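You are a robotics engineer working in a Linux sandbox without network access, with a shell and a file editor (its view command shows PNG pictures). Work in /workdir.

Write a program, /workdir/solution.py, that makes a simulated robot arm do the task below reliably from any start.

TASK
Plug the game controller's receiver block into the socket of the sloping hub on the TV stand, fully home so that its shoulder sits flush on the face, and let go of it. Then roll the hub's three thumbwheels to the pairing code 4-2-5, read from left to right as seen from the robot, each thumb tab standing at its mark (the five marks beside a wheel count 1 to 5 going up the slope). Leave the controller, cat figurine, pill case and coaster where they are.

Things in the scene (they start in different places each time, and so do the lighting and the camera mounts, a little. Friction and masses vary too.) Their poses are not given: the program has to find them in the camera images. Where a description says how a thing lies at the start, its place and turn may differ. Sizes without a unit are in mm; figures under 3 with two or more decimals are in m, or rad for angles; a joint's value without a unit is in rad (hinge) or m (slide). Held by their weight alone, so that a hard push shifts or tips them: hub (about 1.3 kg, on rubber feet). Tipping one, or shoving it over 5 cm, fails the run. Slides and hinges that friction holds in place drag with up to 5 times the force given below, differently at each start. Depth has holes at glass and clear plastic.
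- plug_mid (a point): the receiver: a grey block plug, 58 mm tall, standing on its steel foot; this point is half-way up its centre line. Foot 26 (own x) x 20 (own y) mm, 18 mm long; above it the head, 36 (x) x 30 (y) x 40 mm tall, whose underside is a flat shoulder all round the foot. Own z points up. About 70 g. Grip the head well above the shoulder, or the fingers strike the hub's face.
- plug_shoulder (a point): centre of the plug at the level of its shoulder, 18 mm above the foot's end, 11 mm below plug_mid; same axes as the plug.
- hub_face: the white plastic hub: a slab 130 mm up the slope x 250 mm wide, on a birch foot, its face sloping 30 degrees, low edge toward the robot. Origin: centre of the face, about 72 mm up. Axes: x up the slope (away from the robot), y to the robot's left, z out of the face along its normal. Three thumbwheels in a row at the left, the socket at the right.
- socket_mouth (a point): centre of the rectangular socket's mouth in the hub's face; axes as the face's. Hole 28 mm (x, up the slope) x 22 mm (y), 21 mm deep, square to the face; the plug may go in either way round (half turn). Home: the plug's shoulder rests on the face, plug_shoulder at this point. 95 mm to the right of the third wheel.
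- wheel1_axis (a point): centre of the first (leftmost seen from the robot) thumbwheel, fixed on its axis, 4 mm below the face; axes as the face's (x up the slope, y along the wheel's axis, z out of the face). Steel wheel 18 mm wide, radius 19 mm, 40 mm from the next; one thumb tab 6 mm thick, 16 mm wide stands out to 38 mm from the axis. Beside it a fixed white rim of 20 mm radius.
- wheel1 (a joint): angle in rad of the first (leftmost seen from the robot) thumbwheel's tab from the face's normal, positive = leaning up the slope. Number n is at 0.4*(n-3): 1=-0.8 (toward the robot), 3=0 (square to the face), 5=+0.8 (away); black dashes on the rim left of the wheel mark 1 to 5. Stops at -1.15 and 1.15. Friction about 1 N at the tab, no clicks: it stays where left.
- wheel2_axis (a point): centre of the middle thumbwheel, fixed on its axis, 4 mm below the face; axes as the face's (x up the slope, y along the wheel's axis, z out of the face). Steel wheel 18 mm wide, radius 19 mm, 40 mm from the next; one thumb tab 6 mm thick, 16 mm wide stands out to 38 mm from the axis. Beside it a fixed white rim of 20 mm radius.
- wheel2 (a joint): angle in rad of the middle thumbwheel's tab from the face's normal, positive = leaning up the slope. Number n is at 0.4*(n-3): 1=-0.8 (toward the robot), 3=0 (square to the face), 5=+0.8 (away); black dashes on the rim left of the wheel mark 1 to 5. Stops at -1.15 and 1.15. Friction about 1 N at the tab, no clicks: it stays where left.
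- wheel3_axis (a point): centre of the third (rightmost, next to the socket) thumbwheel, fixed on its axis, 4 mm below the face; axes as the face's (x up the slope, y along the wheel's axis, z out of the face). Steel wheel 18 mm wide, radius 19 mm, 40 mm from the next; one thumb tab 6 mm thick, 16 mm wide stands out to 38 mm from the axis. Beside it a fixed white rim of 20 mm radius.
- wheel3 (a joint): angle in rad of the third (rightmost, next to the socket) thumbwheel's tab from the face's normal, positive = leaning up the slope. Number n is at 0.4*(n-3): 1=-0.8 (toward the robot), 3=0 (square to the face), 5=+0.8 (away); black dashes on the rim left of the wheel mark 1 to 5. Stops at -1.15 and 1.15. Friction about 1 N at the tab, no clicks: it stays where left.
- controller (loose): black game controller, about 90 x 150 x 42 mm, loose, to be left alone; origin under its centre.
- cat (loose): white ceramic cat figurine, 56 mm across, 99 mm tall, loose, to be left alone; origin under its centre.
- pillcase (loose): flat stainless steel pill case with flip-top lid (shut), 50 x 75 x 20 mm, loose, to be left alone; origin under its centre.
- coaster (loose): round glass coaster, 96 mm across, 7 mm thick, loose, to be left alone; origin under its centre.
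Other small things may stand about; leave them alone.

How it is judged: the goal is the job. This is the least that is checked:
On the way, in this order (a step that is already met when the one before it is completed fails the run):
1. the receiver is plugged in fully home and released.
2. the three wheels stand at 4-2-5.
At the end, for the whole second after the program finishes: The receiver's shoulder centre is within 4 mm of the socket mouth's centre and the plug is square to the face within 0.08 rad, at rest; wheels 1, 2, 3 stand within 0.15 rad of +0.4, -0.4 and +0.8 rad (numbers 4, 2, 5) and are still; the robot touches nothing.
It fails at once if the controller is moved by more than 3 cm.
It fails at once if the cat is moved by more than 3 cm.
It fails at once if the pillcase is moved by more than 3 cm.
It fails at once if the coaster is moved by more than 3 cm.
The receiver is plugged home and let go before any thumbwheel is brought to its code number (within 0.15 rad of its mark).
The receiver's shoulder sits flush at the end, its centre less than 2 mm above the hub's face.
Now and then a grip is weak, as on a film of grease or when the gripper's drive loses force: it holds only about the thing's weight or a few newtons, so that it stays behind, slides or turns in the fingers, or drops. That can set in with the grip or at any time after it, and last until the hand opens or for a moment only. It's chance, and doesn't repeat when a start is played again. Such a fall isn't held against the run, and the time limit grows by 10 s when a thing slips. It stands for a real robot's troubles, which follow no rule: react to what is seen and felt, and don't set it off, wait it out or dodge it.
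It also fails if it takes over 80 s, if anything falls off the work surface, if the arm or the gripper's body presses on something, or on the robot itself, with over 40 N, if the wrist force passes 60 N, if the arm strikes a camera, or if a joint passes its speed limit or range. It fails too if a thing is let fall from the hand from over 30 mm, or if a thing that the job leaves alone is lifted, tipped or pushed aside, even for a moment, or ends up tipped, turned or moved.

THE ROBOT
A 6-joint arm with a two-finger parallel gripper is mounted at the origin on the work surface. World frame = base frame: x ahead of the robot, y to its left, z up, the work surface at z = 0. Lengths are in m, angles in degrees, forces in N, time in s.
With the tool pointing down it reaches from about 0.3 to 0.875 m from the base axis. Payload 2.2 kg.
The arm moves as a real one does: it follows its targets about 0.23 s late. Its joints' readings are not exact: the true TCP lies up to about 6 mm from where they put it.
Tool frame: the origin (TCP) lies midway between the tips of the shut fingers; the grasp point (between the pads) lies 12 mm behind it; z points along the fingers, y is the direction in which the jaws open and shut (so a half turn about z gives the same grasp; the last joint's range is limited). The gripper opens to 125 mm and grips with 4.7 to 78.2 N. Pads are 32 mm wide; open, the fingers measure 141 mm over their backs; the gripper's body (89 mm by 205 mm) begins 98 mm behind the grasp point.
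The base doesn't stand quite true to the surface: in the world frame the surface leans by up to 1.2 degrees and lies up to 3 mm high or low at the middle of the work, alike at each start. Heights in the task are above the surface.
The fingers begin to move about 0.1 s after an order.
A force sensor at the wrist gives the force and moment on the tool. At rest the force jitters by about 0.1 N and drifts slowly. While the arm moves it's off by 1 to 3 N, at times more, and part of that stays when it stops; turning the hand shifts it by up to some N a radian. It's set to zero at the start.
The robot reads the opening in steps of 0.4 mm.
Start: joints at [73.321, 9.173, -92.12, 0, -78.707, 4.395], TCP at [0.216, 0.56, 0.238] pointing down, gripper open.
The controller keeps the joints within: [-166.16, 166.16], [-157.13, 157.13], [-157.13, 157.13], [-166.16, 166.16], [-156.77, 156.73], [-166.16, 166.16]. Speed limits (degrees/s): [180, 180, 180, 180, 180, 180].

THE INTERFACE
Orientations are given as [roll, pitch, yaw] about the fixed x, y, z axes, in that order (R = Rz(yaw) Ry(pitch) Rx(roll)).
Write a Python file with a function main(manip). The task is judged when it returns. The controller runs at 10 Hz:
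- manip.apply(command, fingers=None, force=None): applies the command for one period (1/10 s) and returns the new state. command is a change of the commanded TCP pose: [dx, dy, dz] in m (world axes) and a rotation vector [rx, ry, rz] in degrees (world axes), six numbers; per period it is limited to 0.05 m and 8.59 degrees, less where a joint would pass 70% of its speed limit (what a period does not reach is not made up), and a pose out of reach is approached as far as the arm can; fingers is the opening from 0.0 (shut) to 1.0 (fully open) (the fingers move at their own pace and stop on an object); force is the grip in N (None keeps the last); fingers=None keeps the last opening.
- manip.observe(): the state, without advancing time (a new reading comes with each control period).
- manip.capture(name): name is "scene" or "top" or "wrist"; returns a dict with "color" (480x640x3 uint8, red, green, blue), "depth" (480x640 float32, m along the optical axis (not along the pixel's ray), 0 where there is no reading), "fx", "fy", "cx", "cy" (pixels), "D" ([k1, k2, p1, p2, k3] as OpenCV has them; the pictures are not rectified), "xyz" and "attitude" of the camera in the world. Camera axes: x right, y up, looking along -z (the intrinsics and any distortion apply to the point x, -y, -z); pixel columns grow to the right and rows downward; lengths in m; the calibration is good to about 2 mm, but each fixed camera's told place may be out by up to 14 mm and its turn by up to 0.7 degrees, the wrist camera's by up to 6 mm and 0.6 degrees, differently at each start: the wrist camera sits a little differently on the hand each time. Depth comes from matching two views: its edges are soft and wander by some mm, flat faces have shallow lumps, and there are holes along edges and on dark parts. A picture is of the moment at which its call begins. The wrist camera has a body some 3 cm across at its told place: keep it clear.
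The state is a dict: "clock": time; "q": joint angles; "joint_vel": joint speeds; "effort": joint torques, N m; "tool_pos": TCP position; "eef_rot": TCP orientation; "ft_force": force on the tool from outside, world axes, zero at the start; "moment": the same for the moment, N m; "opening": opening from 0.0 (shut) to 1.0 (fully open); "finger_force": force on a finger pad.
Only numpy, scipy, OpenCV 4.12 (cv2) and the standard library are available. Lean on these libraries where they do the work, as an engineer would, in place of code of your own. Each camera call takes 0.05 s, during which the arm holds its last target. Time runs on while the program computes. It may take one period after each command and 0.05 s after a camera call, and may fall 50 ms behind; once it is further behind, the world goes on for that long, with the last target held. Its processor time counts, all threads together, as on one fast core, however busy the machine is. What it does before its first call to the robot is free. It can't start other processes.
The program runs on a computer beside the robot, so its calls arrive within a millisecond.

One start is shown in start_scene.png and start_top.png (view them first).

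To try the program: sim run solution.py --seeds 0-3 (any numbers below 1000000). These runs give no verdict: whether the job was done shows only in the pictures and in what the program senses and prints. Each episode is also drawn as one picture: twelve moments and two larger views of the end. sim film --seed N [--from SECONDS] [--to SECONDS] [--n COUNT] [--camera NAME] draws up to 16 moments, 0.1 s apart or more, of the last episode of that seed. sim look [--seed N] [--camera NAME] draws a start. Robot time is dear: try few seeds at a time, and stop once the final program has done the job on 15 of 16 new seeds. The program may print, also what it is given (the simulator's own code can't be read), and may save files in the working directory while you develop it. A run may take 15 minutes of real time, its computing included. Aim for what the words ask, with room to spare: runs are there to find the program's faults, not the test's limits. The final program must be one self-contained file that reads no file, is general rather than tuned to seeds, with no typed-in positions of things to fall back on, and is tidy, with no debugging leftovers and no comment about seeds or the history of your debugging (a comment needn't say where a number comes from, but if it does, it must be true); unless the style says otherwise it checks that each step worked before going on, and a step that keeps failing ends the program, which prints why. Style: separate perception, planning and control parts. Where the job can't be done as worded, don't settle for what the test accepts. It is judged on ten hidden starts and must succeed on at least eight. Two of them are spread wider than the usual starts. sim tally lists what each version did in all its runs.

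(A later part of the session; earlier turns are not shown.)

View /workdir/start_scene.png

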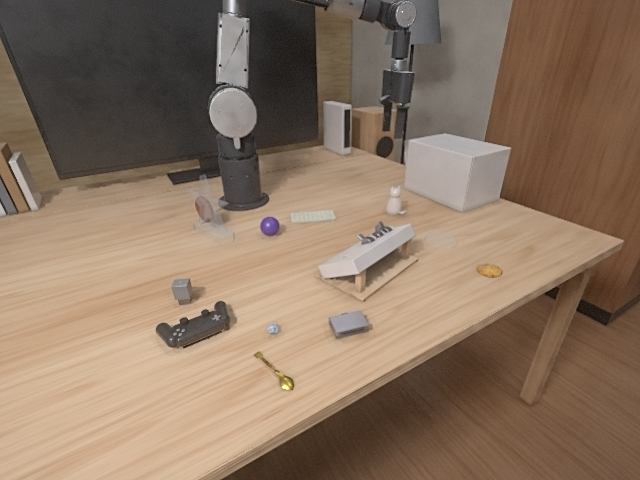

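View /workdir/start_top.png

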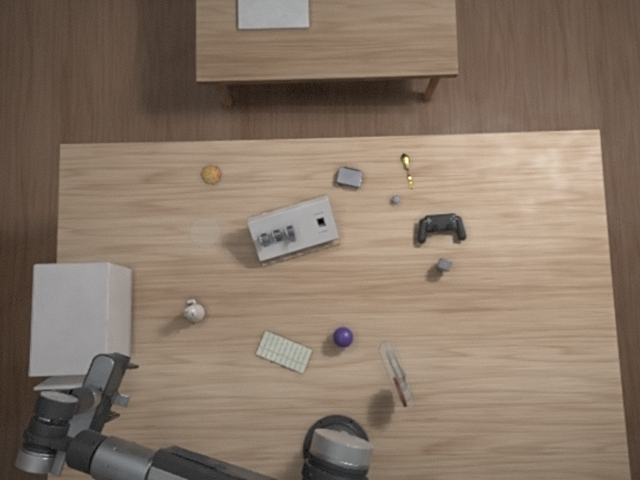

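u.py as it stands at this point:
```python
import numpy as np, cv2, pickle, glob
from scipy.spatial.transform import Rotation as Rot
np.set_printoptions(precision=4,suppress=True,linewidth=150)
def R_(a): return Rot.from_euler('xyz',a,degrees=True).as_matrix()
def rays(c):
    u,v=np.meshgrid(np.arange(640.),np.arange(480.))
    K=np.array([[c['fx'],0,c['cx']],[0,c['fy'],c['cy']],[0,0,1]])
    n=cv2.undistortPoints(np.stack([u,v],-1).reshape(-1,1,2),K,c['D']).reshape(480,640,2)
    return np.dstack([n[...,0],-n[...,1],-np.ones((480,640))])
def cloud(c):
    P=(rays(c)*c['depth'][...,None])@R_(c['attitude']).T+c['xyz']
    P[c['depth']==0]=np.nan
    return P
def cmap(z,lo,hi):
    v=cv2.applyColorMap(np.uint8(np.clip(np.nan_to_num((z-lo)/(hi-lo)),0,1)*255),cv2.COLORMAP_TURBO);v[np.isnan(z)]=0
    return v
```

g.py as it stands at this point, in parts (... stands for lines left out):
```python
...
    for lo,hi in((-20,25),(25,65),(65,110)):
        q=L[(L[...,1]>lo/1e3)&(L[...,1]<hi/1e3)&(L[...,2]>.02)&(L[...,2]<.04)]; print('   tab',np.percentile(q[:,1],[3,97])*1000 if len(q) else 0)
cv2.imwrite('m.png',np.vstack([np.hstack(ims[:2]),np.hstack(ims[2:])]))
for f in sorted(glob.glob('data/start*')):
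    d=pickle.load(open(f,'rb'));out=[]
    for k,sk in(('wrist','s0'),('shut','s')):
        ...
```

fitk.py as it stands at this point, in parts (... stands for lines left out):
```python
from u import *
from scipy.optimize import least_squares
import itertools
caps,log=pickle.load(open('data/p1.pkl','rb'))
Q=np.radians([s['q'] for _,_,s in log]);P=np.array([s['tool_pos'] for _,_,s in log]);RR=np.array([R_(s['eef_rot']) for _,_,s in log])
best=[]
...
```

```bash
cd /workdir; cat > solution.py <<'E'
"""Plug the receiver into the hub's socket, then roll the thumbwheels to 4-2-5.

Parts: geometry and models, perception, planning, control, and the job itself.
Poses are 4x4 matrices; lengths are in m and angles in rad.
"""
import functools
import itertools
from collections import namedtuple

import cv2
import numpy as np
from scipy import ndimage, optimize
from scipy.spatial.transform import Rotation


class Failure(Exception):
    """A step cannot be done; the program ends."""


class Slipped(Exception):
    """The plug has left the fingers."""


# =============================================================================
# Geometry and models
# =============================================================================

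X, Y, Z = np.eye(3)
Box = namedtuple("Box", "centre half")


def box(centre, half):
    return Box(np.array(centre, float), np.array(half, float))


def pose(rot=np.eye(3), pos=(0, 0, 0)):
    result = np.eye(4)
    result[:3, :3], result[:3, 3] = rot, pos
    return result


def shift(offset):
    return pose(pos=offset)


def turn(axis, angle):
    return pose(cv2.Rodrigues(np.asarray(axis, float) * angle)[0])


def pose_from_rpy(degrees, pos):
    return pose(Rotation.from_euler("xyz", degrees, degrees=True).as_matrix(), pos)


def pose_from_axes(z_axis, x_hint, pos):
    x_axis = x_hint - z_axis * (x_hint @ z_axis)
    x_axis /= np.linalg.norm(x_axis)
    return pose(np.column_stack([x_axis, np.cross(z_axis, x_axis), z_axis]), pos)


def inverse(frame):
    return pose(frame[:3, :3].T, -frame[:3, :3].T @ frame[:3, 3])


def to_world(frame, points):
    return np.asarray(points) @ frame[:3, :3].T + frame[:3, 3]


def to_local(frame, points):
    return (points - frame[:3, 3]) @ frame[:3, :3]


def twist(start, end):
    """Translation and rotation vector, in world axes, from one pose to another."""
    spin = Rotation.from_matrix(end[:3, :3] @ start[:3, :3].T).as_rotvec()
    return end[:3, 3] - start[:3, 3], spin


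def separation(start, end):
    """Distance and angle between two poses."""
    return tuple(np.linalg.norm(part) for part in twist(start, end))


def between(start, end, share):
    step, spin = twist(start, end)
    return pose(turn(spin, share)[:3, :3] @ start[:3, :3], start[:3, 3] + share * step)


def box_distance(points, solid):
    """Signed distance of points from a box."""
    excess = np.abs(points - solid.centre) - solid.half
    return np.linalg.norm(np.maximum(excess, 0), axis=-1) + np.minimum(excess.max(-1), 0)


def box_corners(solids):
    signs = np.array(list(itertools.product((-1, 1), repeat=3)))
    return np.vstack([solid.centre + signs * solid.half for solid in solids])


def cast_box(origin, rays, solid):
    """Where along each ray it enters the box; infinite where it misses."""
    rays = np.where(rays == 0, 1e-9, rays)
    low = (solid.centre - solid.half - origin) / rays
    high = (solid.centre + solid.half - origin) / rays
    enter, leave = np.minimum(low, high).max(-1), np.maximum(low, high).min(-1)
    return np.where(enter < leave, enter, np.inf)


# The plug, with the origin at the centre of its shoulder.
HEAD = box((0, 0, 0.020), (0.018, 0.015, 0.020))
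FOOT = box((0, 0, -0.009), (0.013, 0.010, 0.009))
HEAD_HEIGHT, FOOT_LENGTH = 0.040, 0.018

# The hub, in the frame of its face. A dark line is printed on either side of the socket.
FACE_SIZE = np.array([0.130, 0.250])
FACE_SLOPE = np.radians(30)
SOCKET = shift((0, -0.085, 0))
LINE_OFFSET, LINE_LENGTH = 0.030, 0.036
WHEELS = [shift((0, y, -0.004)) for y in (0.090, 0.050, 0.010)]
WHEEL_RADIUS, RIM_RADIUS = 0.019, 0.020
TAB = box((0, 0, 0.019), (0.003, 0.008, 0.019))
TAB_REACH = 0.038
CODE_ANGLES = [0.4 * (number - 3) for number in (4, 2, 5)]

# The hand, in the tool frame.
DOWN = turn(X, np.pi)
FULL_OPENING = 0.125
PAD_HALF_WIDTH, PAD_LENGTH, FINGER_THICKNESS = 0.016, 0.0633, 0.008
HAND_BODY = box((0, 0, -0.185), (0.0445, 0.1025, 0.080))
HAND_CAMERA = box((0.075, 0, -0.205), (0.025, 0.025, 0.025))

# The arm: each joint's axis and the link that follows it, fitted to the robot's own readings.
JOINT_AXES = np.array([Z, Y, -Y, Z, -Y, Z])
LINKS = np.array([(0, 0, 0.33956), (0, 0.01586, 0.40413), (0, 0, 0.54437),
                  (0, -0.06181, 0), (0, 0, 0.39343), (0, 0, 0)])
START_JOINTS = np.radians([73.321, 9.173, -92.12, 0, -78.707, 4.395])
# Planning stays inside the joint limits and keeps joint 5 away from the wrist's singularity.
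JOINT_LOW = np.radians([-162, -153, -154, -162, -150, -162])
JOINT_HIGH = np.radians([162, 153, -15, 162, -14, 162])


def finger_boxes(opening):
    side = (opening + FINGER_THICKNESS) / 2
    return [box((0, sign * side, -0.055), (PAD_HALF_WIDTH, FINGER_THICKNESS / 2, 0.055))
            for sign in (-1, 1)]


def hand_boxes(opening):
    return finger_boxes(opening) + [HAND_BODY, HAND_CAMERA]


def plug_distance(points):
    return np.minimum(box_distance(points, HEAD), box_distance(points, FOOT))


def forward_kinematics(joints):
    """The tool's pose and the arm's Jacobian."""
    rot, pos, origins, axes = np.eye(3), np.zeros(3), [], []
    for axis, link, angle in zip(JOINT_AXES, LINKS, joints):
        origins.append(pos)
        axes.append(rot @ axis)
        rot = rot @ cv2.Rodrigues(axis * angle)[0]
        pos = pos + rot @ link
    jacobian = np.hstack([np.cross(axes, pos - np.array(origins)), axes]).T
    return pose(rot * (-1, -1, 1), pos), jacobian


def inverse_kinematics(goal, joints):
    """Joint angles near the given ones that reach the goal, or None."""
    for _ in range(12):
        tool, jacobian = forward_kinematics(joints)
        error = np.concatenate(twist(tool, goal))
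        if np.abs(error).max() < 1e-3:
            return joints
        joints = joints + np.linalg.solve(jacobian.T @ jacobian + 1e-4 * np.eye(6), jacobian.T @ error)
    return None


# =============================================================================
# Perception
# =============================================================================

@functools.lru_cache(maxsize=None)
def pixel_rays(fx, fy, cx, cy, distortion, shape):
    """Each pixel's ray in the camera's frame, scaled to unit depth."""
    rows, cols = np.indices(shape, np.float32)
    flat = cv2.undistortPoints(np.dstack([cols, rows]).reshape(-1, 1, 2),
                               np.array([[fx, 0, cx], [0, fy, cy], [0, 0, 1]]), np.array(distortion))
    flat = flat.reshape(*shape, 2)
    return np.dstack([flat[..., 0], -flat[..., 1], -np.ones(shape, np.float32)])


class View:
    """One picture with its camera pose; points are NaN where there is no depth."""

    def __init__(self, shot, correction=(0, 0, 0)):
        self.shot, self.color = shot, shot["color"]
        self.camera = pose_from_rpy(shot["attitude"], shot["xyz"] + correction)
        self.depth = np.where(shot["depth"] > 0, shot["depth"], np.nan)
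        self.rays = pixel_rays(shot["fx"], shot["fy"], shot["cx"], shot["cy"],
                               tuple(shot["D"]), self.depth.shape)

    def sight(self, frame):
        """The camera's place and its rotation in a frame."""
        local = inverse(frame) @ self.camera
        return local[:3, 3], local[:3, :3]

    def points(self, frame=np.eye(4)):
        origin, rot = self.sight(frame)
        return cv2.transform(self.rays * self.depth[..., None], np.column_stack([rot, origin]))

    def project(self, points):
        local = to_local(self.camera, points) * (1, -1, -1)
        flat = local[..., :2] / local[..., 2:]
        k1, k2, p1, p2, k3 = self.shot["D"]
        r2 = (flat ** 2).sum(-1, keepdims=True)
        flat = flat * (1 + r2 * (k1 + r2 * (k2 + r2 * k3)) + 2 * flat @ [[p2], [p1]]) + r2 * (p2, p1)
        return flat * (self.shot["fx"], self.shot["fy"]) + (self.shot["cx"], self.shot["cy"])

    def window(self, points):
        """The part of the picture that holds the given points."""
        pixels = self.project(points)
        low, high = np.maximum(pixels.min(0), 0).astype(int), np.maximum(pixels.max(0) + 1, 0).astype(int)
        return np.s_[low[1]:high[1], low[0]:high[0]]


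def opened(mask, size):
    return cv2.morphologyEx(mask.astype(np.uint8), cv2.MORPH_OPEN, np.ones((size, size), np.uint8)) > 0


def closed(mask, size):
    return cv2.morphologyEx(mask.astype(np.uint8), cv2.MORPH_CLOSE, np.ones((size, size), np.uint8)) > 0


def smoothed(image, valid, sigma):
    """Gaussian blur that leaves out the invalid pixels."""
    weight = np.maximum(cv2.GaussianBlur(valid.astype(np.float32), (0, 0), sigma), 1e-6)
    if image.ndim == 3:
        valid, weight = valid[..., None], weight[..., None]
    return cv2.GaussianBlur(np.where(valid, image, 0).astype(np.float32), (0, 0), sigma) / weight


def blobs(mask, min_pixels):
    """The masks of the connected parts, largest first."""
    _, labels, stats, _ = cv2.connectedComponentsWithStats(mask.astype(np.uint8), connectivity=4)
    sizes = stats[1:, cv2.CC_STAT_AREA]
    return (labels == index + 1 for index in np.argsort(-sizes) if sizes[index] >= min_pixels)


def thinned(points, cell):
    """One point for each occupied cell of a grid."""
    keys = np.floor(points / cell).astype(np.int64) @ (1 << 40, 1 << 20, 1)
    return points[np.unique(keys, return_index=True)[1]]


def fit_plane(points, tolerance):
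    """The frame, z upward, of the plane that holds most of the points."""
    points = points[::max(1, len(points) // 4000)].astype(float)
    a, b, c = points[np.random.default_rng(0).integers(len(points), size=(3, 50))]
    normals = np.cross(b - a, c - a)
    lengths = np.linalg.norm(normals, axis=1)
    near = np.abs(points @ normals.T - (a * normals).sum(1)) < tolerance * lengths
    inliers = near[:, near.sum(0).argmax()]
    for _ in range(3):
        centre = points[inliers].mean(0)
        normal = np.linalg.eigh(np.cov(points[inliers].T))[1][:, 0]
        inliers = np.abs((points - centre) @ normal) < tolerance
    normal = normal if normal[2] > 0 else -normal
    return pose_from_axes(normal, X if abs(normal[0]) < 0.9 else Y, centre)


def fit_rectangle(plane, points):
    """The frame, y along the long side, and the size of the rectangle round points of a plane."""
    centre, size, degrees = cv2.minAreaRect(to_local(plane, points)[:, :2].astype(np.float32))
    angle = np.radians(degrees + (90 if size[0] > size[1] else 0))
    return plane @ shift((*centre, 0)) @ turn(Z, angle), np.sort(size)


def within_reach(points):
    radius = np.hypot(points[..., 0], points[..., 1])
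    return (points[..., 0] > 0.05) & (radius > 0.2) & (radius < 0.9)


def find_table(view, tolerance):
    points = view.points()[::4, ::4]
    return fit_plane(points[within_reach(points) & (np.abs(points[..., 2]) < 0.045)], tolerance)


def find_camera_error(view, tool, opening):
    """How far the wrist camera sees the open fingers from where they are, in the tool frame."""
    points = view.points(tool)
    x, y, z = points[(np.abs(points[..., 0]) < 0.03) & (np.abs(points[..., 2] + 0.045) < 0.035)].T
    beside_pads = np.abs(z + 0.035) < 0.02
    inner = [y[beside_pads & (np.abs(x) < 0.008) & (np.abs(y - sign * opening / 2) < 0.012)] for sign in (-1, 1)]
    if min(map(len, inner)) < 50:
        raise Failure("the wrist camera does not see the fingers")
    middle = (np.median(inner[0]) + np.median(inner[1])) / 2
    outward = np.abs(y - middle) - (np.median(inner[1]) - middle)
    front = np.median(x[beside_pads & (np.abs(outward - 0.005) < 0.0015) & (x > 0.005)])
    pad_top = np.median(z[(np.abs(outward - 0.0016) < 0.0006) & (np.abs(z + PAD_LENGTH) < 0.01)
                          & (np.abs(x - front + 0.015) < 0.01)])
    error = np.array([front - PAD_HALF_WIDTH, middle, pad_top + PAD_LENGTH])
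    if not np.linalg.norm(error) < 0.015:
        raise Failure("the wrist camera could not be calibrated on the fingers")
    return error


def fit_face(view, region, tolerance):
    """The frame and size of the largest flat patch in a region, x up its slope."""
    points = view.points()
    plane = fit_plane(points[region], tolerance)
    flat = closed(region & (np.abs(view.points(plane)[..., 2]) < tolerance), 3)
    patch = next(blobs(opened(flat, 5), 100), None)
    if patch is None:
        return plane, np.zeros(2)
    face, size = fit_rectangle(plane, points[patch & (np.abs(view.points(plane)[..., 2]) < tolerance)])
    return (face if face[2, 0] > 0 else face @ turn(Z, np.pi)), size


class Overview:
    """What the top camera sees: coarse places of the hub, the plug and all that stands about."""

    def __init__(self, view):
        self.view, self.points = view, view.points()
        self.table = find_table(view, 0.008)
        self.valid = np.isfinite(view.depth)
        self.height = smoothed(view.points(self.table)[..., 2], self.valid, 1.0)
        self.reach = closed(within_reach(self.points), 3)

    def hub(self):
        best, least = None, 0.08
        for blob in blobs(self.reach & (self.height > 0.03) & (self.height < 0.13), 1200):
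            face, size = fit_face(self.view, blob & self.valid, 0.009)
            misfit = np.abs(size - FACE_SIZE).sum() + 0.2 * abs(np.arccos(face[2, 2]) - FACE_SLOPE)
            if misfit < least:
                best, least = face, misfit
        if best is None:
            raise Failure("the top camera does not see the hub")
        return best

    def peaks(self, relief, least):
        relief = cv2.GaussianBlur(relief, (0, 0), 1.0)
        low = ndimage.maximum_filter(self.height, 9) < 0.16
        return np.nonzero((relief == ndimage.maximum_filter(relief, 11)) & (relief > least) & low & self.reach)

    def place(self, pixels):
        return smoothed(self.points, self.valid, 1.0)[pixels].astype(float)

    def standing_plugs(self, hub):
        """Places of grey things about as tall as the plug, likeliest first."""
        pixels = self.peaks(self.height, 0.035)
        color = cv2.blur(self.view.color, (5, 5))[pixels].astype(float)
        brightness = color.mean(1) / np.median(self.view.color[self.reach].mean(1))
        cost = (np.abs(self.height[pixels] - HEAD_HEIGHT - FOOT_LENGTH) / 0.01
                + np.ptp(color, axis=1) / color.max(1) / 0.12 + np.abs(brightness - 0.75) / 0.2)
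        places = self.place(pixels)[np.argsort(cost)]
        return places[box_distance(to_local(hub, places), box((0, 0, 0), (*FACE_SIZE / 2, 0.04))) > 0.005]

    def new_things(self, earlier):
        """Places where something stands that did not before, tallest first."""
        gain = self.height - earlier.height
        pixels = self.peaks(gain, 0.018)
        return self.place(pixels)[np.argsort(-gain[pixels])]

    def obstacles(self):
        """Points on standing things. Glass leaves holes, which are taken as 0.2 m tall."""
        solid = self.points[opened((self.height > 0.018) & (self.height < 0.25), 3) & self.valid]
        origin, rays = self.view.camera[:3, 3], self.view.rays[opened(~self.valid, 7)] @ self.view.camera[:3, :3].T
        glass = [origin + rays * (level - origin[2]) / rays[:, 2:] for level in np.arange(0, 0.21, 0.02)]
        points = np.vstack([solid, *glass])
        return thinned(points[np.hypot(points[:, 0], points[:, 1]) < 0.95], 0.012)


def face_region(view, hub, margin):
    local = np.abs(view.points(hub))
    return ((local[..., 0] < FACE_SIZE[0] / 2 + margin) & (local[..., 1] < FACE_SIZE[1] / 2 + margin)
            & (local[..., 2] < margin))


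def locate_hub(view, guess, margin):
    """The hub's pose from a wrist picture that shows its whole face."""
    region = face_region(view, guess, margin)
    if region.sum() > 5000:
        face, size = fit_face(view, region, 0.002)
        if np.abs(size - FACE_SIZE).max() < 0.012:
            return align_to_lines(view, face)
    return None


def locate_socket(view, guess):
    """The hub's pose, refined from a close wrist picture of the socket."""
    region = face_region(view, guess, 0.008) & (np.abs(view.points(guess @ SOCKET)[..., 1]) < 0.08)
    if region.sum() < 2000:
        return None
    plane = fit_plane(view.points()[region], 0.002)
    origin = to_world(plane, to_local(plane, (guess @ SOCKET)[:3, 3]) * (1, 1, 0))
    return align_to_lines(view, pose_from_axes(plane[:3, 2], guess[:3, 0], origin) @ inverse(SOCKET))


def align_to_lines(view, hub):
    """Slide the hub's pose in its face onto the printed lines; unchanged if both are hidden."""
    cell = 0.00025
    grey = cv2.cvtColor(view.color, cv2.COLOR_RGB2GRAY).astype(np.float32)
    grid = np.stack(np.meshgrid(np.arange(-0.009, 0.009, cell), np.arange(-0.028, 0.028, cell), [0],
                                indexing="ij"), -1)[:, :, 0]
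    offsets = []
    for side in (-1, 1):
        line = hub @ SOCKET @ shift((side * LINE_OFFSET, 0, 0))
        pixels = view.project(to_world(line, grid)).astype(np.float32)
        image = cv2.GaussianBlur(cv2.remap(grey, pixels, None, cv2.INTER_LINEAR), (0, 0), 1.0)
        paper = np.maximum(cv2.morphologyEx(image, cv2.MORPH_CLOSE, np.ones((17, 1), np.uint8)), 1)
        ink = 1 - image / paper
        for blob in blobs(ink > 0.14, 200):
            rows, cols = np.nonzero(blob)
            if np.ptp(rows) * cell > 0.004:
                continue
            band = np.s_[max(rows.min() - 2, 0):rows.max() + 3]
            along = ink[band].sum(0)
            inked = np.nonzero((along > np.median(along[cols]) / 2) & blob.any(0))[0]
            if abs((np.ptp(inked) + 1) * cell - LINE_LENGTH) < 0.0015:
                offsets.append((np.average(grid[..., 0][blob], weights=ink[blob]),
                                grid[0, inked[[0, -1]], 1].mean(), 0))
    return hub @ shift(np.mean(offsets, 0)) if offsets else hub


def flat_patches(view, mask):
    """Frames, z toward the camera, of flat rectangles about as large as a face of the plug."""
    points = view.points()
    smooth = smoothed(points, mask, 2.0)
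    normals = np.cross(cv2.Sobel(smooth, -1, 1, 0), cv2.Sobel(smooth, -1, 0, 1))
    normals /= np.maximum(np.linalg.norm(normals, axis=2, keepdims=True), 1e-12)
    steady = np.linalg.norm(cv2.GaussianBlur(normals, (0, 0), 2.0), axis=2) > 0.985
    for core in blobs(opened(steady & closed(mask, 3), 5), 150):
        inner = points[core & mask]
        if len(inner) < 100 or np.ptp(inner, axis=0).max() > 0.07:
            continue
        plane = fit_plane(inner, 0.0015)
        around = mask & (cv2.dilate(core.astype(np.uint8), np.ones((21, 21), np.uint8)) > 0)
        around[around] = np.abs(to_local(plane, points[around])[:, 2]) < 0.0018
        face = next(blobs(opened(closed(around, 3), 3), 100), None)
        if face is None:
            continue
        frame, size = fit_rectangle(plane, points[face & around])
        red, green, blue = np.median(view.color[face], axis=0)
        if size[0] > 0.015 and size[1] < 0.047 and np.ptp([red, green, blue]) < 0.3 * max(red, green, blue):
            yield frame if view.sight(frame)[0][2] > 0 else frame @ DOWN


def plug_match(view, plug):
    """The area of the picture that a plug at this pose explains, and the share it contradicts."""
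    window = view.window(to_world(plug, box_corners([HEAD, FOOT])))
    origin, rot = view.sight(plug)
    rays, depth = view.rays[window][::2, ::2] @ rot.T, view.depth[window][::2, ::2]
    model = np.minimum(cast_box(origin, rays, HEAD), cast_box(origin, rays, FOOT))
    hit = np.isfinite(model) & np.isfinite(depth)
    if hit.sum() < 50:
        return 0, 1
    agrees = np.abs(plug_distance(origin + rays[hit] * depth[hit, None])) < 0.002
    seen_through = ~agrees & (depth[hit] > model[hit])
    area = (agrees.sum() - 2 * seen_through.sum()) * (2 * np.median(depth[hit]) / view.shot["fx"]) ** 2
    return area, 1 - agrees.mean()


# The plug's faces (z outward) that may be seen: top, the two kinds of side, and the foot's end.
PLUG_FACES = [shift((0, 0, HEAD_HEIGHT)),
              shift(HEAD.centre + HEAD.half * X) @ turn(Y, np.pi / 2),
              shift(HEAD.centre + HEAD.half * Y) @ turn(X, -np.pi / 2),
              shift((0, 0, -FOOT_LENGTH)) @ DOWN]


def loose_things(view, table, tool, opening):
    """Mask of what stands above the table, the hand left out."""
    mask = view.points(table)[..., 2] > 0.005
    local = view.points(tool)
    near = mask & (local[..., 2] < 0.015)
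    mask[near] = (local[near][:, 2] > -0.03) & (np.abs(local[near][:, 1]) < opening / 2 - 0.003)
    return mask


def locate_plug(view, table, hub, things):
    """The pose of the free plug, however it lies, or None."""
    local = view.points(hub)
    on_hub = ((np.abs(local[..., 0]) < FACE_SIZE[0] / 2 + 0.004) & (np.abs(local[..., 1]) < FACE_SIZE[1] / 2 + 0.004)
              & (np.abs(local[..., 2] + 0.012) < 0.016))
    best, best_area = None, 0.0004
    for patch in flat_patches(view, things & ~on_hub):
        for face, quarter in itertools.product(PLUG_FACES, range(4)):
            plug = patch @ turn(Z, quarter * np.pi / 2) @ inverse(face)
            lowest = to_local(table, to_world(plug, box_corners([HEAD, FOOT])))[:, 2].min()
            over_hub = (np.abs(to_local(hub, plug[:3, 3])[:2]) < FACE_SIZE / 2 + 0.04).all()
            if lowest < -0.005 or (lowest > 0.025 and not over_hub):
                continue
            area, wrong = plug_match(view, plug)
            if wrong < 0.3 and area > best_area:
                best, best_area = plug, area
    if best is not None and best[:3, 2] @ table[:3, 2] > np.cos(0.08):
        best = pose_from_axes(table[:3, 2], best[:3, 0], to_world(best, (0, 0, HEAD_HEIGHT))) @ inverse(PLUG_FACES[0])
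    return best


def locate_in_hand(view, tool, hub, grasp):
    """The tool's pose in the held plug's frame, or None. The pads leave a slide and a turn free."""
    local = view.points(tool)
    mask = ((np.abs(local[..., 1]) < 0.009) & (np.abs(local[..., 0]) < 0.065) & (np.abs(local[..., 2]) < 0.065)
            & (view.points(hub)[..., 2] > 0.005))
    points = local[mask][::4].astype(float)
    if len(points) < 80:
        return None
    centre = to_local(grasp, HEAD.centre)

    def moved(slide_x, slide_z, pitch):
        return shift((centre[0] + slide_x, 0, centre[2] + slide_z)) @ turn(Y, pitch) @ shift(-centre) @ inverse(grasp)

    def residuals(change):
        return np.concatenate([plug_distance(to_local(moved(*change), points)), change * (0.05, 0.05, 0.002)])

    best, best_area = None, 0
    for pitch in (0, 0.45, -0.45, 0.9, -0.9):
        slide = np.zeros(3) if pitch == 0 else np.median(points, axis=0) - centre + (-0.008, 0, 0.01)
        fit = optimize.least_squares(residuals, (slide[0], slide[2], pitch), loss="soft_l1", f_scale=0.0005,
                                     x_scale=(0.01, 0.01, 0.3), max_nfev=25)
        inliers = np.mean(np.abs(fit.fun) < 0.0015)
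        area, _ = plug_match(view, tool @ moved(*fit.x))
        if inliers > 0.7 and area > best_area:
            best, best_area = inverse(moved(*fit.x)), area
            if pitch == 0 and np.abs(fit.x * (1, 1, 0.03)).max() < 0.004:
                break
    return best


def plug_seating(view, hub):
    """Height of the plug's shoulder over the socket's mouth and its tilt, or None if it is not there."""
    local = view.points(hub @ SOCKET)
    top = ((np.abs(local[..., 0]) < 0.013) & (np.abs(local[..., 1]) < 0.010)
           & (np.abs(local[..., 2] - HEAD_HEIGHT - 0.004) < 0.010))
    if top.sum() < 400:
        return None
    plane = fit_plane(local[top], 0.002)
    return plane[:3, 3] @ plane[:3, 2] / plane[2, 2] - HEAD_HEIGHT, np.arccos(plane[2, 2])


def wheel_angle(view, wheel):
    """The tab's angle, by matching the depth that each angle would give with the picture's."""
    window = view.window(to_world(wheel, box_corners([box((0, 0, 0.02), (0.042, 0.006, 0.02))])))
    origin, rot = view.sight(wheel)
    rays, depth = view.rays[window] @ rot.T, view.depth[window]
    mid_tab = origin[1] + rays[..., 1] * (0.025 - origin[2]) / rays[..., 2]
    use = np.isfinite(depth) & (np.abs(mid_tab) < 0.005)
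    rays, depth = rays[use], depth[use]
    if len(depth) < 300:
        return None
    flat_origin, flat_rays = origin[::2], rays[:, ::2]
    a, b = (flat_rays ** 2).sum(1), flat_rays @ flat_origin
    root = b ** 2 - a * (flat_origin @ flat_origin - WHEEL_RADIUS ** 2)
    drum = np.where(root > 0, (-b - np.sqrt(np.abs(root))) / a, np.inf)
    bare = np.minimum(drum, (-WHEELS[0][2, 3] - origin[2]) / rays[:, 2])

    def misfit(angle):
        tab = turn(Y, angle)[:3, :3]
        return np.minimum(np.abs(np.minimum(bare, cast_box(origin @ tab, rays @ tab, TAB)) - depth), 0.012).mean()

    rough = min(np.arange(-1.2, 1.21, 0.05), key=misfit)
    angle = min(rough + np.arange(-0.05, 0.051, 0.01), key=misfit)
    return angle if misfit(angle) < misfit(np.pi) else None


def bare_spots(view, table):
    """Places on the table with nothing near them."""
    local = view.points(table)
    bare = closed(np.abs(local[..., 2]) < 0.003, 5)
    room = ndimage.distance_transform_edt(np.pad(bare, 1)[::4, ::4])[:120, :160] * 4
    spots = local[::4, ::4][room * view.depth[::4, ::4] / view.shot["fx"] > 0.045]
    return to_world(table, thinned(spots * (1, 1, 0), 0.05))


# =============================================================================
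# Planning
# =============================================================================

# A grasp is the tool's pose in the plug's frame.
Pick = namedtuple("Pick", "grasp width opening")
STAND_OFF, LIFT, HOVER = 0.055, 0.035, 0.035
BEST_LEAN = np.radians(15)


def joint_path(joints, waypoints):
    """Joint angles along straight moves through the waypoints, or None if the arm cannot follow."""
    start, path = forward_kinematics(joints)[0], [joints]
    for goal in waypoints:
        distance, angle = separation(start, goal)
        count = int(max(distance / 0.1, angle / 0.35)) + 1
        for index in range(1, count + 1):
            joints = inverse_kinematics(between(start, goal, index / count), joints)
            if joints is None or (joints < JOINT_LOW).any() or (joints > JOINT_HIGH).any():
                return None
            path.append(joints)
        start = goal
    return np.array(path)


def backed_off(tool, distance):
    return tool @ shift((0, 0, -distance))


def lifted(tool, plug):
    """Clear of where it lay: along its own axis if it stands, for it may stand in the socket."""
    return shift(LIFT * (plug[:3, 2] if plug[2, 2] > 0.7 else Z)) @ tool


def over_socket(hub, grasp, foot_height):
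    return hub @ SOCKET @ shift((0, 0, FOOT_LENGTH + foot_height)) @ grasp


def finger_room(grasp):
    """How far the fingers stay above the plug's shoulder."""
    return to_world(grasp, box_corners(finger_boxes(0.03)))[:, 2].min()


def tilt(tool):
    return np.arccos(np.clip(-tool[2, 2], -1, 1))


def make_grasp(quarter, lean, depth):
    return shift(HEAD.centre) @ turn(Z, quarter * np.pi / 2) @ turn(Y, lean) @ DOWN @ shift((0, 0, depth))


class Planner:
    """Chooses poses that the arm can reach and that keep the hand clear of things."""

    def __init__(self, camera_in_tool, table, obstacles):
        self.camera_in_tool, self.table = camera_in_tool, table
        self.far_obstacles = self.obstacles = obstacles

    def update(self, table, nearby, plug):
        """Round the plug, replace the top camera's coarse points by the wrist camera's."""
        def spread(points):
            return np.linalg.norm(points[:, :2] - plug[:2, 3], axis=1)

        nearby = thinned(nearby, 0.004)
        nearby = nearby[(spread(nearby) < 0.12) & (plug_distance(to_local(plug, nearby)) > 0.007)]
        coarse = self.far_obstacles
        self.table = table
        self.obstacles = np.vstack([nearby, coarse[(spread(coarse) > 0.08) | (coarse[:, 2] > 0.12)]])

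    def clearance(self, tool, opening, grasp=None):
        """Least distance from the hand, and from the plug if it is held, to anything."""
        points = self.obstacles[np.abs(self.obstacles[:, :2] - tool[:2, 3]).max(1) < 0.15 + 0.25 * np.sin(tilt(tool))]
        local, solids = to_local(tool, points), hand_boxes(opening)
        gaps = [box_distance(local, solid).min(initial=1) for solid in solids]
        gaps[2:] = np.array(gaps[2:]) - 0.012
        gaps.append(to_local(self.table, to_world(tool, box_corners(solids)))[:, 2].min())
        if grasp is not None:
            gaps.append(plug_distance(to_world(grasp, local)).min(initial=1))
        return min(gaps)

    def route(self, start, goal, opening, grasp=None):
        """Waypoints of the lowest route that passes over everything on the way."""
        need = min(0.03, *(self.clearance(end, opening, grasp) - 0.003 for end in (start, goal)))
        floor = min(start[2, 3], goal[2, 3])
        for level in floor + np.arange(0, 0.25, 0.04):
            first, last = (shift(Z * max(level - end[2, 3], 0)) @ end for end in (start, goal))
            count = int(separation(first, last)[0] / 0.035) + 3
            if all(self.clearance(between(first, last, share), opening, grasp) > need
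                   for share in np.linspace(0, 1, count)):
                break
        return [first, last, goal]

    def look_at(self, target, attitude, distance):
        """The tool pose that puts the target in the wrist picture, above the fingers."""
        spot = self.camera_in_tool + distance * np.array([-0.14, 0, 0.99])
        return pose(attitude[:3, :3], target - attitude[:3, :3] @ spot)

    def look_down(self, target, joints):
        attitude = turn(Z, np.arctan2(target[1], target[0]) / 2) @ DOWN
        return self.first_reachable(joints, [self.look_at(np.array([*target[:2], 0]), attitude, distance)
                                             for distance in (0.43, 0.38, 0.33)])

    def look_at_hub(self, hub, side, distance, joints):
        target = to_world(hub, (0, side, 0))
        return self.first_reachable(joints, [self.look_at(target, hub @ turn(Y, lean) @ DOWN, distance)
                                             for lean in (0.3, 0.42, 0.55)])

    @staticmethod
    def first_reachable(joints, poses):
        return next((tool for tool in poses if joint_path(joints, [tool]) is not None), None)

    def picks(self, plug, grasps):
        """The grasps that have room round them, each with a cost for being tight."""
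        for grasp in grasps:
            if tilt(plug @ grasp) > np.radians(50):
                continue
            width = 2 * np.abs(grasp[:3, 1]) @ HEAD.half
            for gap, need, cost in ((0.010, 0.006, 0), (0.005, 0.003, 1.5)):
                if self.clearance(plug @ grasp, width + 2 * gap) > need:
                    yield cost, Pick(grasp, width, width + 2 * gap)
                    break

    def pick_for_insertion(self, plug, hub, joints):
        """A grasp with which the plug can go straight to the socket: (plug pose, pick), or None."""
        here, options = forward_kinematics(joints)[0], []
        for twin, lean, depth in itertools.product((plug, plug @ turn(Z, np.pi)),
                                                   np.radians((15, 25, 5, 33)), (0.004, -0.004)):
            for cost, pick in self.picks(twin, [make_grasp(0, lean, depth)]):
                cost += 3 * abs(lean - BEST_LEAN) + (depth < 0) + separation(here, twin @ pick.grasp)[1]
                options.append((cost, twin, pick))
        for _, twin, pick in sorted(options, key=lambda option: option[0]):
            tool = twin @ pick.grasp
            way = joint_path(joints, [backed_off(tool, STAND_OFF), tool, lifted(tool, twin)])
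            if way is not None and self.can_insert(hub, pick.grasp, way[-1]):
                return twin, pick
        return None

    def can_insert(self, hub, grasp, joints):
        home = over_socket(hub, grasp, -FOOT_LENGTH)
        hand_above_face = to_world(grasp, box_corners([HAND_BODY, HAND_CAMERA]))[:, 2].min()
        return (finger_room(grasp) > -0.006 and hand_above_face > 0.045 and joint_path(
            joints, [over_socket(hub, grasp, HOVER), home, backed_off(home, 0.04)]) is not None)

    def pick_for_setting_down(self, plug, spots, joints):
        """A grasp with which the plug can be stood up in the open, or at least be laid there."""
        here = forward_kinematics(joints)[0]
        grasps = [make_grasp(quarter, lean, depth) for quarter in range(4)
                  for lean in np.radians((0, 45, -45, 60, -60, 90, -90, 140, -140)) for depth in (0.004, -0.003)]
        options = sorted(self.picks(plug, grasps), key=lambda option: (
            option[0] + 4 * (tilt(option[1].grasp) > 1.1) + tilt(option[1].grasp) + tilt(plug @ option[1].grasp) ** 2
            + separation(here, plug @ option[1].grasp)[1]))
        for _, pick in options:
            tool = plug @ pick.grasp
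            way = joint_path(joints, [backed_off(tool, STAND_OFF), tool, lifted(tool, plug)])
            if way is not None and self.set_down(pick.grasp, spots, way[-1]) is not None:
                return plug, pick
        return None

    def set_down(self, grasp, spots, joints):
        """The tool pose at which the held plug rests on a bare spot, upright if that can be done."""
        here = forward_kinematics(joints)[0]
        spots = sorted((spot for spot in spots if 0.38 < np.hypot(*spot[:2]) < 0.72),
                       key=lambda spot: np.linalg.norm(spot - here[:3, 3]))[:6]
        for roll in (0, np.pi / 2, -np.pi / 2):
            rest = turn(np.round(grasp[:3, 1]), roll)
            if tilt(rest @ grasp) > 1.1:
                continue
            rest = shift(-Z * to_world(rest, box_corners([HEAD, FOOT]))[:, 2].min()) @ rest
            tools = [pose(self.table[:3, :3], spot) @ turn(Z, yaw) @ rest @ grasp
                     for spot in spots for yaw in np.radians(np.arange(0, 360, 30))]
            for tool in sorted(tools, key=lambda tool: np.dot(separation(here, tool), (4, 1)))[:36]:
                if (self.clearance(tool, 0.056) > 0.003
                        and joint_path(joints, [shift(Z * LIFT) @ tool, tool, backed_off(tool, STAND_OFF)]) is not None):
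                    return tool
        return None


def tab_contact(angle, direction, lean, gap):
    """The tool's pose, in the wheel's frame, with the shut fingers' edge a gap short of the tab."""
    relative = angle - lean
    tip_x, _, tip_z = to_world(turn(Y, relative), (-direction * TAB.half[0], 0, TAB_REACH))
    # A tab that leans on the fingers is met deeper, so that they slide up it and friction helps.
    overlap = 0.007 + 0.006 * max(-direction * relative, 0)
    fingers = box((0, 0, -0.05), (PAD_HALF_WIDTH, FINGER_THICKNESS, 0.05))
    while overlap > 0.003:
        edge = tip_x - (overlap * np.tan(relative) if direction * relative > 0 else 0)
        tool = turn(Y, lean) @ shift((edge - direction * (PAD_HALF_WIDTH + gap), 0, tip_z - overlap)) @ DOWN
        over_face = to_world(tool, box_corners([fingers]))[:, 2].min() + WHEELS[0][2, 3]
        over_rim = box_distance(to_local(tool, np.zeros(3)), fingers) - RIM_RADIUS
        if min(over_face, over_rim) > 0.003:
            return tool
        overlap -= 0.0005
    return None


Push = namedtuple("Push", "above behind arc after away")


def plan_push(wheel, start, goal, joints):
    """Poses that roll a wheel from one angle to another, with the hand leaning as the elbow needs."""
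    direction = np.sign(goal - start)
    angles = np.linspace(start, goal, int(abs(goal - start) / 0.055) + 2)
    for least_lean in (0, 0.1, 0.2, 0.3, 0.4):
        leans = np.maximum(0.15 + 0.4 * angles if direction > 0 else 0 * angles, least_lean)
        stations = [(start, leans[0], 0.005), *zip(angles, leans, 0 * angles), (goal, leans[-1], 0.004)]
        local = [tab_contact(angle, direction, lean, gap) for angle, lean, gap in stations]
        if any(tool is None for tool in local):
            continue
        above, away = (wheel @ backed_off(tool, (0.055 - tool[2, 3]) / -tool[2, 2]) for tool in (local[0], local[-1]))
        behind, *arc, after = (wheel @ tool for tool in local)
        if joint_path(joints, [above, behind, *arc[::5], after, away]) is not None:
            return Push(above, behind, arc, after, away)
    return None


# =============================================================================
# Control
# =============================================================================

class Arm:
    """Moves the tool and watches the wrist force and the grip."""

    PERIOD = 0.1
    GRIP_FORCE = 30
    COLLISION_FORCE = 22

    def __init__(self, manip):
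        self.manip, self.state = manip, manip.observe()
        self.target = forward_kinematics(START_JOINTS)[0]
        self.fingers, self.held_width = 1.0, None

    @property
    def tool(self):
        return pose_from_rpy(self.state["eef_rot"], self.state["tool_pos"])

    @property
    def joints(self):
        return np.radians(self.state["q"])

    @property
    def force(self):
        return np.asarray(self.state["ft_force"])

    @property
    def opening(self):
        return self.state["opening"] * FULL_OPENING

    def step(self, target):
        step, spin = twist(self.target, target)
        self.state = self.manip.apply([*step, *np.degrees(spin)], self.fingers, self.GRIP_FORCE)
        self.target = target
        if self.held_width is not None and self.opening < self.held_width - 0.012:
            self.held_width = None
            raise Slipped

    def halt(self):
        """Bring the target back to where the lagging arm is."""
        start, here = self.target, self.tool
        count = int(np.max(np.divide(separation(start, here), (0.035, 0.1)))) + 1
        for index in range(1, count + 1):
            self.step(between(start, here, index / count))

    def settle(self, tolerance=0.0007):
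        for _ in range(15):
            before = self.tool
            self.step(self.target)
            distance, angle = separation(self.tool, self.target)
            if distance < tolerance and angle < 8 * tolerance and separation(before, self.tool)[0] < tolerance / 2:
                return
        if distance > 0.002 and np.linalg.norm(self.force) < 5:
            self.target = self.tool  # Part of a command was dropped at a limit of the arm.

    def move(self, *waypoints, speed=0.28, max_force=COLLISION_FORCE):
        """Straight moves through the waypoints. Returns False, halted, if something is hit."""
        for goal in waypoints:
            start = self.target
            distance, angle = separation(start, goal)
            if distance < 1e-5 and angle < 1e-4:
                continue
            duration = max(distance / speed, angle / 0.85, 2.2 * np.sqrt(distance / 1.5))
            path = joint_path(self.joints, [goal])
            if path is not None:
                duration = max(duration, np.abs(np.diff(path, axis=0)).max(1).sum() / 1.2)
            count = int(duration / self.PERIOD) + 1
            for share in np.arange(1, count + 1) / count:
                self.step(between(start, goal, share * share * (3 - 2 * share)))
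                if np.linalg.norm(self.force) > max_force:
                    self.halt()
                    return False
        return True

    def follow(self, poses, max_force):
        """One pose a period. Returns False, halted, if the force changes by too much."""
        rest = self.force
        for target in poses:
            self.step(target)
            if np.linalg.norm(self.force - rest) > max_force:
                self.halt()
                return False
        return True

    def press(self, direction, travel, force, speed=0.011):
        """Creep along a direction, yielding sideways, until it pushes back with the force."""
        rest, start, aside = self.force, self.target, np.zeros(3)
        for period in range(1, int(travel / speed / self.PERIOD) + 6):
            self.step(shift(direction * min(period * speed * self.PERIOD, travel) + aside) @ start)
            load = self.force - rest
            if -load @ direction > force or np.linalg.norm(load) > self.COLLISION_FORCE:
                self.halt()
                return True
            load -= direction * (load @ direction)
            size = np.linalg.norm(load)
            if size > 1.5:
                aside += load / size * min(0.00006 * (size - 1.5), 0.0004)
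        return False

    def set_opening(self, width, wait=False):
        self.fingers, self.held_width = width / FULL_OPENING, None
        for period in range(10 if wait else 0):
            before = self.opening
            self.step(self.target)
            if period >= 2 and abs(self.opening - before) < 0.0005:
                break

    def grip(self, width):
        """Shut the fingers; True if they stop on something of this width."""
        self.set_opening(0, wait=True)
        if abs(self.opening - width) < 0.004:
            self.held_width = width
        return self.held_width is not None


# =============================================================================
# The job
# =============================================================================

class Job:
    ATTEMPTS = 6
    WHEEL_TOLERANCE = 0.06
    # Offsets in the face that are tried in turn when the foot lands beside the socket.
    SEARCH = 0.0015 * np.array([(0, 0, 0), (0, 0, 0), Y, -Y, X, -X])

    def __init__(self, manip):
        self.manip, self.arm = manip, Arm(manip)
        shot = manip.capture("wrist")
        tool = self.arm.tool
        self.camera_error = find_camera_error(View(shot), tool, self.arm.opening)
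        self.overview = Overview(View(manip.capture("top")))
        self.hub = self.overview.hub()
        self.planner = Planner(to_local(tool, shot["xyz"]) - self.camera_error,
                               self.overview.table, self.overview.obstacles())
        self.top_offset, self.spots = np.zeros(3), []

    def say(self, text):
        print(f"{self.arm.state['clock']:5.1f} s  {text}")

    def run(self):
        hints = self.survey()
        self.plug_in(hints)
        self.set_code()

    # ---- moving and looking

    def travel(self, goal, grasp=None):
        if goal is None:
            raise Failure("a pose that the job needs is out of the arm's reach")
        opening = max(self.arm.opening, self.arm.fingers * FULL_OPENING)
        self.move(*self.planner.route(self.arm.target, goal, opening, grasp))

    def move(self, *waypoints, **options):
        if not self.arm.move(*waypoints, **options):
            raise Failure("the hand ran into something")

    def look(self):
        self.arm.settle()
        return View(self.manip.capture("wrist"), -self.arm.tool[:3, :3] @ self.camera_error)

    def look_at_hub(self, side, distance, margin):
        for extra in (0, 0.04, 0.08):
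            self.travel(self.planner.look_at_hub(self.hub, side, distance + extra, self.arm.joints))
            view = self.look()
            hub = locate_hub(view, self.hub, margin + extra / 2)
            if hub is not None:
                self.hub = hub
                return view
        raise Failure("the wrist camera does not find the hub's face")

    def survey(self):
        """Measure the hub, correct the top camera by it, and return likely places of the plug."""
        coarse = self.hub
        hints = self.overview.standing_plugs(coarse)[:4]
        self.arm.set_opening(0.05)
        self.look_at_hub(0, 0.38, 0.045)
        self.top_offset = self.hub[:3, 3] - coarse[:3, 3]
        self.planner.obstacles = self.planner.far_obstacles = self.planner.obstacles + self.top_offset
        return list(hints + self.top_offset)

    def see_plug(self):
        view = self.look()
        table = find_table(view, 0.002)
        things = loose_things(view, table, self.arm.tool, self.arm.opening)
        return view, table, things, locate_plug(view, table, self.hub, things)

    def search(self, hints):
        for hint in hints:
            goal = self.planner.look_down(hint, self.arm.joints)
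            if goal is None:
                continue
            self.travel(goal)
            view, table, things, plug = self.see_plug()
            if plug is not None:
                self.planner.update(table, view.points()[opened(things, 3) & things], plug)
                self.spots = [*bare_spots(view, table)] or self.spots
                return plug
        return None

    def find_plug(self, hints):
        """Look where the plug is expected, then wherever the top camera sees something new."""
        self.arm.set_opening(0.07)
        plug = self.search(hints)
        if plug is None:
            aside = to_world(self.hub, (0, 0.3, 0))
            for clear_view in (False, True):
                if clear_view:
                    self.travel(self.planner.look_down(aside, self.arm.joints))
                    self.arm.settle(0.003)
                news = Overview(View(self.manip.capture("top"))).new_things(self.overview)
                plug = self.search([*news[:2] + self.top_offset] + hints[:clear_view])
                if plug is not None:
                    break
        if plug is None:
            raise Failure("the plug is not to be found")
        return plug

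    # ---- the plug

    def plug_in(self, hints):
        for _ in range(self.ATTEMPTS):
            try:
                plug = self.find_plug(hints)
                choice = self.planner.pick_for_insertion(plug, self.hub, self.arm.joints)
                direct = choice is not None
                choice = choice or self.planner.pick_for_setting_down(plug, self.spots, self.arm.joints)
                if choice is None:
                    raise Failure("the plug lies where the hand cannot take it")
                hints = [plug[:3, 3]]
                grasp = self.pick_up(*choice)
                if grasp is None:
                    self.say("the fingers missed the plug")
                    continue
                inserted, grasp = self.insert(grasp) if direct else (False, grasp)
                if not inserted:
                    hints = [self.set_down(grasp)]
                elif self.seat():
                    return
                else:
                    hints = [(self.hub @ SOCKET)[:3, 3]]
            except Slipped:
                self.say("the plug slipped out of the fingers")
                hints = [self.arm.tool[:3, 3]]
                self.arm.halt()
        raise Failure(f"the plug is not home after {self.ATTEMPTS} attempts")

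    def pick_up(self, plug, pick):
        """Returns the grasp, or None if the plug is not in the hand."""
        self.arm.set_opening(pick.opening)
        self.travel(backed_off(plug @ pick.grasp, STAND_OFF))
        closer = self.see_plug()[-1]
        if closer is not None:
            closer = min(closer, closer @ turn(Z, np.pi), key=lambda twin: separation(plug, twin)[1])
            if np.less(separation(plug, closer), (0.012, 0.2)).all():
                plug = closer
        tool = plug @ pick.grasp
        if self.arm.move(backed_off(tool, 0.035), tool, speed=0.07, max_force=8):
            self.arm.settle(0.0015)
            if self.arm.grip(pick.width):
                self.move(lifted(tool, plug), speed=0.08)
                return pick.grasp
        self.arm.set_opening(pick.opening, wait=True)
        self.move(backed_off(tool, STAND_OFF), max_force=50)
        return None

    def let_go(self, distance):
        self.arm.set_opening(self.arm.opening + 0.016, wait=True)
        self.move(backed_off(self.arm.target, distance), speed=0.12)

    def set_down(self, grasp):
        """Put the plug on a bare part of the table, to take it afresh. Returns its place."""
        self.say("setting the plug down for a new grasp")
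        tool = self.planner.set_down(grasp, self.spots, self.arm.joints)
        if tool is None:
            raise Failure("there is no room to set the plug down")
        self.travel(shift(Z * LIFT) @ tool, grasp)
        self.arm.move(shift(Z * 0.012) @ tool, speed=0.06, max_force=8)
        self.arm.settle(0.0015)
        self.arm.press(-Z, 0.018, 3, speed=0.015)
        self.let_go(STAND_OFF)
        return (tool @ inverse(grasp))[:3, 3]

    def measure_at_socket(self, grasp):
        """Measure the socket and the held plug in one picture. Returns the grasp or None."""
        view = self.look()
        hub = locate_socket(view, self.hub)
        if hub is None:
            raise Failure("the wrist camera does not find the socket")
        self.hub = hub
        return locate_in_hand(view, self.arm.tool, self.hub, grasp)

    def insert(self, grasp):
        """Bring the held plug into the socket. Returns whether it is in, and the grasp as last seen."""
        self.travel(over_socket(self.hub, grasp, HOVER), grasp)
        offsets, aimed, slips = list(self.SEARCH), False, 0
        while offsets:
            seen = self.measure_at_socket(grasp)
            if seen is None:
                self.say("the plug cannot be made out in the fingers")
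                break
            slipped = not np.less(separation(inverse(grasp), inverse(seen)), (0.005, 0.07)).all()
            grasp = seen
            plug = inverse(self.hub @ SOCKET) @ self.arm.tool @ inverse(grasp)
            if plug[2, 3] < FOOT_LENGTH - 0.007:
                return True, grasp
            if slipped:
                slips += 1
                self.say("the plug has moved in the fingers")
                if slips > 1 or not self.planner.can_insert(self.hub, grasp, self.arm.joints):
                    break
            near = over_socket(self.hub, grasp, 0.006)
            if slipped or not aimed:
                self.move(shift(self.hub[:3, 2] * max(FOOT_LENGTH + 0.006 - plug[2, 3], 0)) @ self.arm.target,
                          near, speed=0.06)
                aimed = True
                continue
            self.move(shift(self.hub[:3, :3] @ offsets.pop(0)) @ over_socket(self.hub, grasp, 0.004))
            self.arm.settle(0.0004)
            travel = 0.004 + FOOT_LENGTH + min(0.003, finger_room(grasp) - 0.002)
            self.arm.press(-self.hub[:3, 2], travel, 7)
            aimed = False
        self.move(shift(self.hub[:3, 2] * HOVER) @ self.arm.target, speed=0.08)
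        return False, grasp

    def seat(self):
        """Let go, and see that the plug sits flush, pressing on its top if not."""
        self.let_go(0.045)
        for _ in range(3):
            view = self.look()
            self.hub = next(hub for hub in (locate_socket(view, self.hub), self.hub) if hub is not None)
            seating = plug_seating(view, self.hub)
            if seating is None:
                break
            gap, slant = seating
            self.say(f"plug released, its shoulder {gap * 1000:.1f} mm over the face, {slant:.3f} rad off square")
            if gap < 0.0012 and slant < 0.06:
                return True
            over_top = self.hub @ SOCKET @ shift((0, 0, HEAD_HEIGHT + gap + 0.010)) @ turn(Y, BEST_LEAN) @ DOWN
            over_top = over_top @ shift((-PAD_HALF_WIDTH, 0, 0))
            self.arm.set_opening(0, wait=True)
            self.move(over_top, speed=0.08)
            self.arm.settle()
            self.arm.press(-self.hub[:3, 2], gap + 0.014, 10)
            self.move(backed_off(self.arm.target, 0.035))
        self.say("the plug is not seated")
        return False

    # ---- the wheels

    def read_wheels(self):
        for distance in (0.30, 0.33):
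            view = self.look_at_hub(0.035, distance, 0.015)
            angles = [wheel_angle(view, self.hub @ wheel) for wheel in WHEELS]
            if None not in angles:
                self.say("wheels at " + ", ".join(f"{angle:+.2f}" for angle in angles) + " rad")
                return view, np.array(angles)
        raise Failure("the thumb tabs cannot be made out")

    def roll(self, wheel, start, goal):
        push = plan_push(self.hub @ wheel, start, goal, self.arm.joints)
        if push is None:
            raise Failure("a thumb tab is out of the fingers' reach")
        self.move(push.above)
        self.arm.settle(0.004)
        if self.arm.move(push.behind, speed=0.06, max_force=8):
            self.arm.settle(0.0015)
            closing = [between(push.behind, push.arc[0], share) for share in (1 / 3, 2 / 3)]
            if self.arm.follow(closing + push.arc + push.arc[-1:] * 5, max_force=14):
                self.move(push.after, push.away)
                return
        self.say("the fingers met too much resistance")
        self.move(backed_off(self.arm.target, 0.04), speed=0.06, max_force=50)

    def set_code(self):
        self.arm.set_opening(0)
        view, angles = self.read_wheels()
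        for _ in range(4):
            wrong = np.nonzero(np.abs(angles - CODE_ANGLES) > self.WHEEL_TOLERANCE)[0]
            if len(wrong) == 0:
                break
            for index in wrong:
                self.roll(WHEELS[index], angles[index], CODE_ANGLES[index])
            view, angles = self.read_wheels()
        if np.abs(angles - CODE_ANGLES).max() > self.WHEEL_TOLERANCE:
            raise Failure("the wheels do not come to the code")
        seating = plug_seating(view, self.hub)
        if seating is None or seating[0] > 0.002:
            raise Failure("the plug no longer sits flush")
        self.say("done: the plug is home and the wheels show the code")


def main(manip):
    try:
        Job(manip).run()
    except Failure as failure:
        print(f"Stopped: {failure}.")
E
cat > t1.py <<'E'
from u import *
import solution as S, time
for f in sorted(glob.glob('data/start*')):
    d=pickle.load(open(f,'rb'));s=d['s0'];t=time.process_time()
    tool=S.pose_from_rpy(s['eef_rot'],s['tool_pos'])
    e=S.find_camera_error(S.View(d['wrist']),tool,s['opening']*.125)
    o=S.Overview(S.View(d['top']));h=o.hub();c=o.standing_plugs(h);ob=o.obstacles()
    n=S.Overview(S.View(d['top2'])).new_things(o)
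    print(e*1000,h[:3,3],np.degrees(np.arctan2(h[1,0],h[0,0])).round(1),c[:3].round(2).tolist(),len(ob),len(n),round(time.process_time()-t,2))
caps,log=pickle.load(open('data/p1.pkl','rb'))
s,w=caps['start'];e=S.find_camera_error(S.View(w),S.pose_from_rpy(s['eef_rot'],s['tool_pos']),.125)
hub=S.pose_from_rpy([0,-30,-17.5],[.568,-.035,.072])
for k,(s,w) in caps.items():
    if k=='start':continue
    t=time.process_time();tool=S.pose_from_rpy(s['eef_rot'],s['tool_pos']);v=S.View(w,-tool[:3,:3]@e)
    if 'plug' in k:
        tb=S.find_table(v,.002);th=S.loose_things(v,tb,tool,s['opening']*.125);p=S.locate_plug(v,tb,hub,th);print(k,p[:3,3],p[:3,0],S.plug_match(v,p),len(S.bare_spots(v,tb)))
    else:
        hub=S.locate_hub(v,hub,.03);print(k,(hub@S.SOCKET)[:3,3],(S.locate_socket(v,hub)@S.SOCKET)[:3,3],hub[:3,0],[S.wheel_angle(v,hub@w) for w in S.WHEELS])
    print(time.process_time()-t)
E
python3 t1.py
```

```text
[-1.5877 -1.4558 -2.882 ] [0.6103 0.0395 0.0701] -8.8 [[0.41, -0.38, 0.05], [0.67, -0.41, 0.03], [0.33, -0.04, 0.05]] 5650 3 0.86
[-3.6607 -3.9945 -2.0246] [0.5624 0.2488 0.0704] 16.5 [[0.35, -0.24, 0.05], [0.32, -0.0, 0.05], [0.61, -0.35, 0.03]] 4900 0 0.7
[-0.1862  0.1664  3.0005] [0.5712 0.0943 0.0656] -13.6 [[0.49, -0.35, 0.04], [0.31, -0.03, 0.05], [0.58, -0.34, 0.03]] 5612 4 0.62
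[3.2095 1.5488 0.6708] [0.5001 0.056  0.0589] -7.2 [[0.3, -0.3, 0.04], [0.6, -0.34, 0.02], [0.32, -0.02, 0.05]] 4836 2 0.66
[-5.7925  1.0561 -0.361 ] [0.5135 0.0256 0.0775] -12.4 [[0.54, -0.18, 0.06], [0.35, -0.02, 0.07], [0.67, -0.36, 0.05]] 5746 1 0.67
[-4.4759  1.7404 -2.7664] [ 0.5683 -0.0311  0.0759] -18.0 [[0.49, -0.34, 0.05], [0.62, -0.39, 0.04], [0.34, -0.03, 0.07]] 5676 1 0.65
[-1.0222 -0.0052 -3.6895] [0.4595 0.0491 0.0766] 3.3 [[0.53, -0.38, 0.06], [0.68, -0.36, 0.04], [0.45, 0.39, 0.1]] 5858 4 0.62
[-1.6585  1.7237 -5.4834] [0.5346 0.0258 0.08  ] -2.6 [[0.49, -0.31, 0.06], [0.31, -0.04, 0.07], [0.64, -0.41, 0.05]] 5053 3 0.66
hubfar [ 0.5377 -0.1184  0.0667] [ 0.5377 -0.1184  0.0667] [ 0.8236 -0.2547  0.5067] [np.float64(-0.4599999999999993), np.float64(0.8500000000000016), np.float64(0.1000000000000012)]
0.5333922289999986
wheels [ 0.5378 -0.1183  0.0671] [ 0.5378 -0.1183  0.067 ] [ 0.8239 -0.2528  0.5073] [np.float64(-0.4599999999999993), np.float64(0.8500000000000016), np.float64(0.08000000000000121)]
0.5743097119999998
wheels_b [ 0.5378 -0.1185  0.067 ] [ 0.5378 -0.1184  0.067 ] [ 0.824  -0.2525  0.5072] [np.float64(-0.4499999999999993), np.float64(0.8500000000000016), np.float64(0.07000000000000116)]
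0.5997220120000009
socket [ 0.5368 -0.1175  0.0668] [ 0.5367 -0.1176  0.0667] [ 0.8246 -0.2539  0.5056] [np.float64(-0.4499999999999993), np.float64(0.8400000000000016), np.float64(0.0900000000000012)]
0.5354200440000003
wheels_v [ 0.5361 -0.1185  0.0666] [ 0.536  -0.1186  0.0666] [ 0.8216 -0.2595  0.5075] [np.float64(-0.4699999999999993), np.float64(0.8500000000000016), np.float64(0.0700000000000012)]
0.5543905060000007
plug [ 0.4789 -0.3472  0.0089] [-0.0945 -0.9953 -0.0186] (np.float64(0.0009553106416433366), np.float64(0.06825396825396823)) 47
0.5513284569999986
plug2 [ 0.4801 -0.3484  0.0093] [-0.0452 -0.9989 -0.0146] (np.float64(0.0009728154722097315), np.float64(0.06998939554612937)) 27
0.6013076090000009
```

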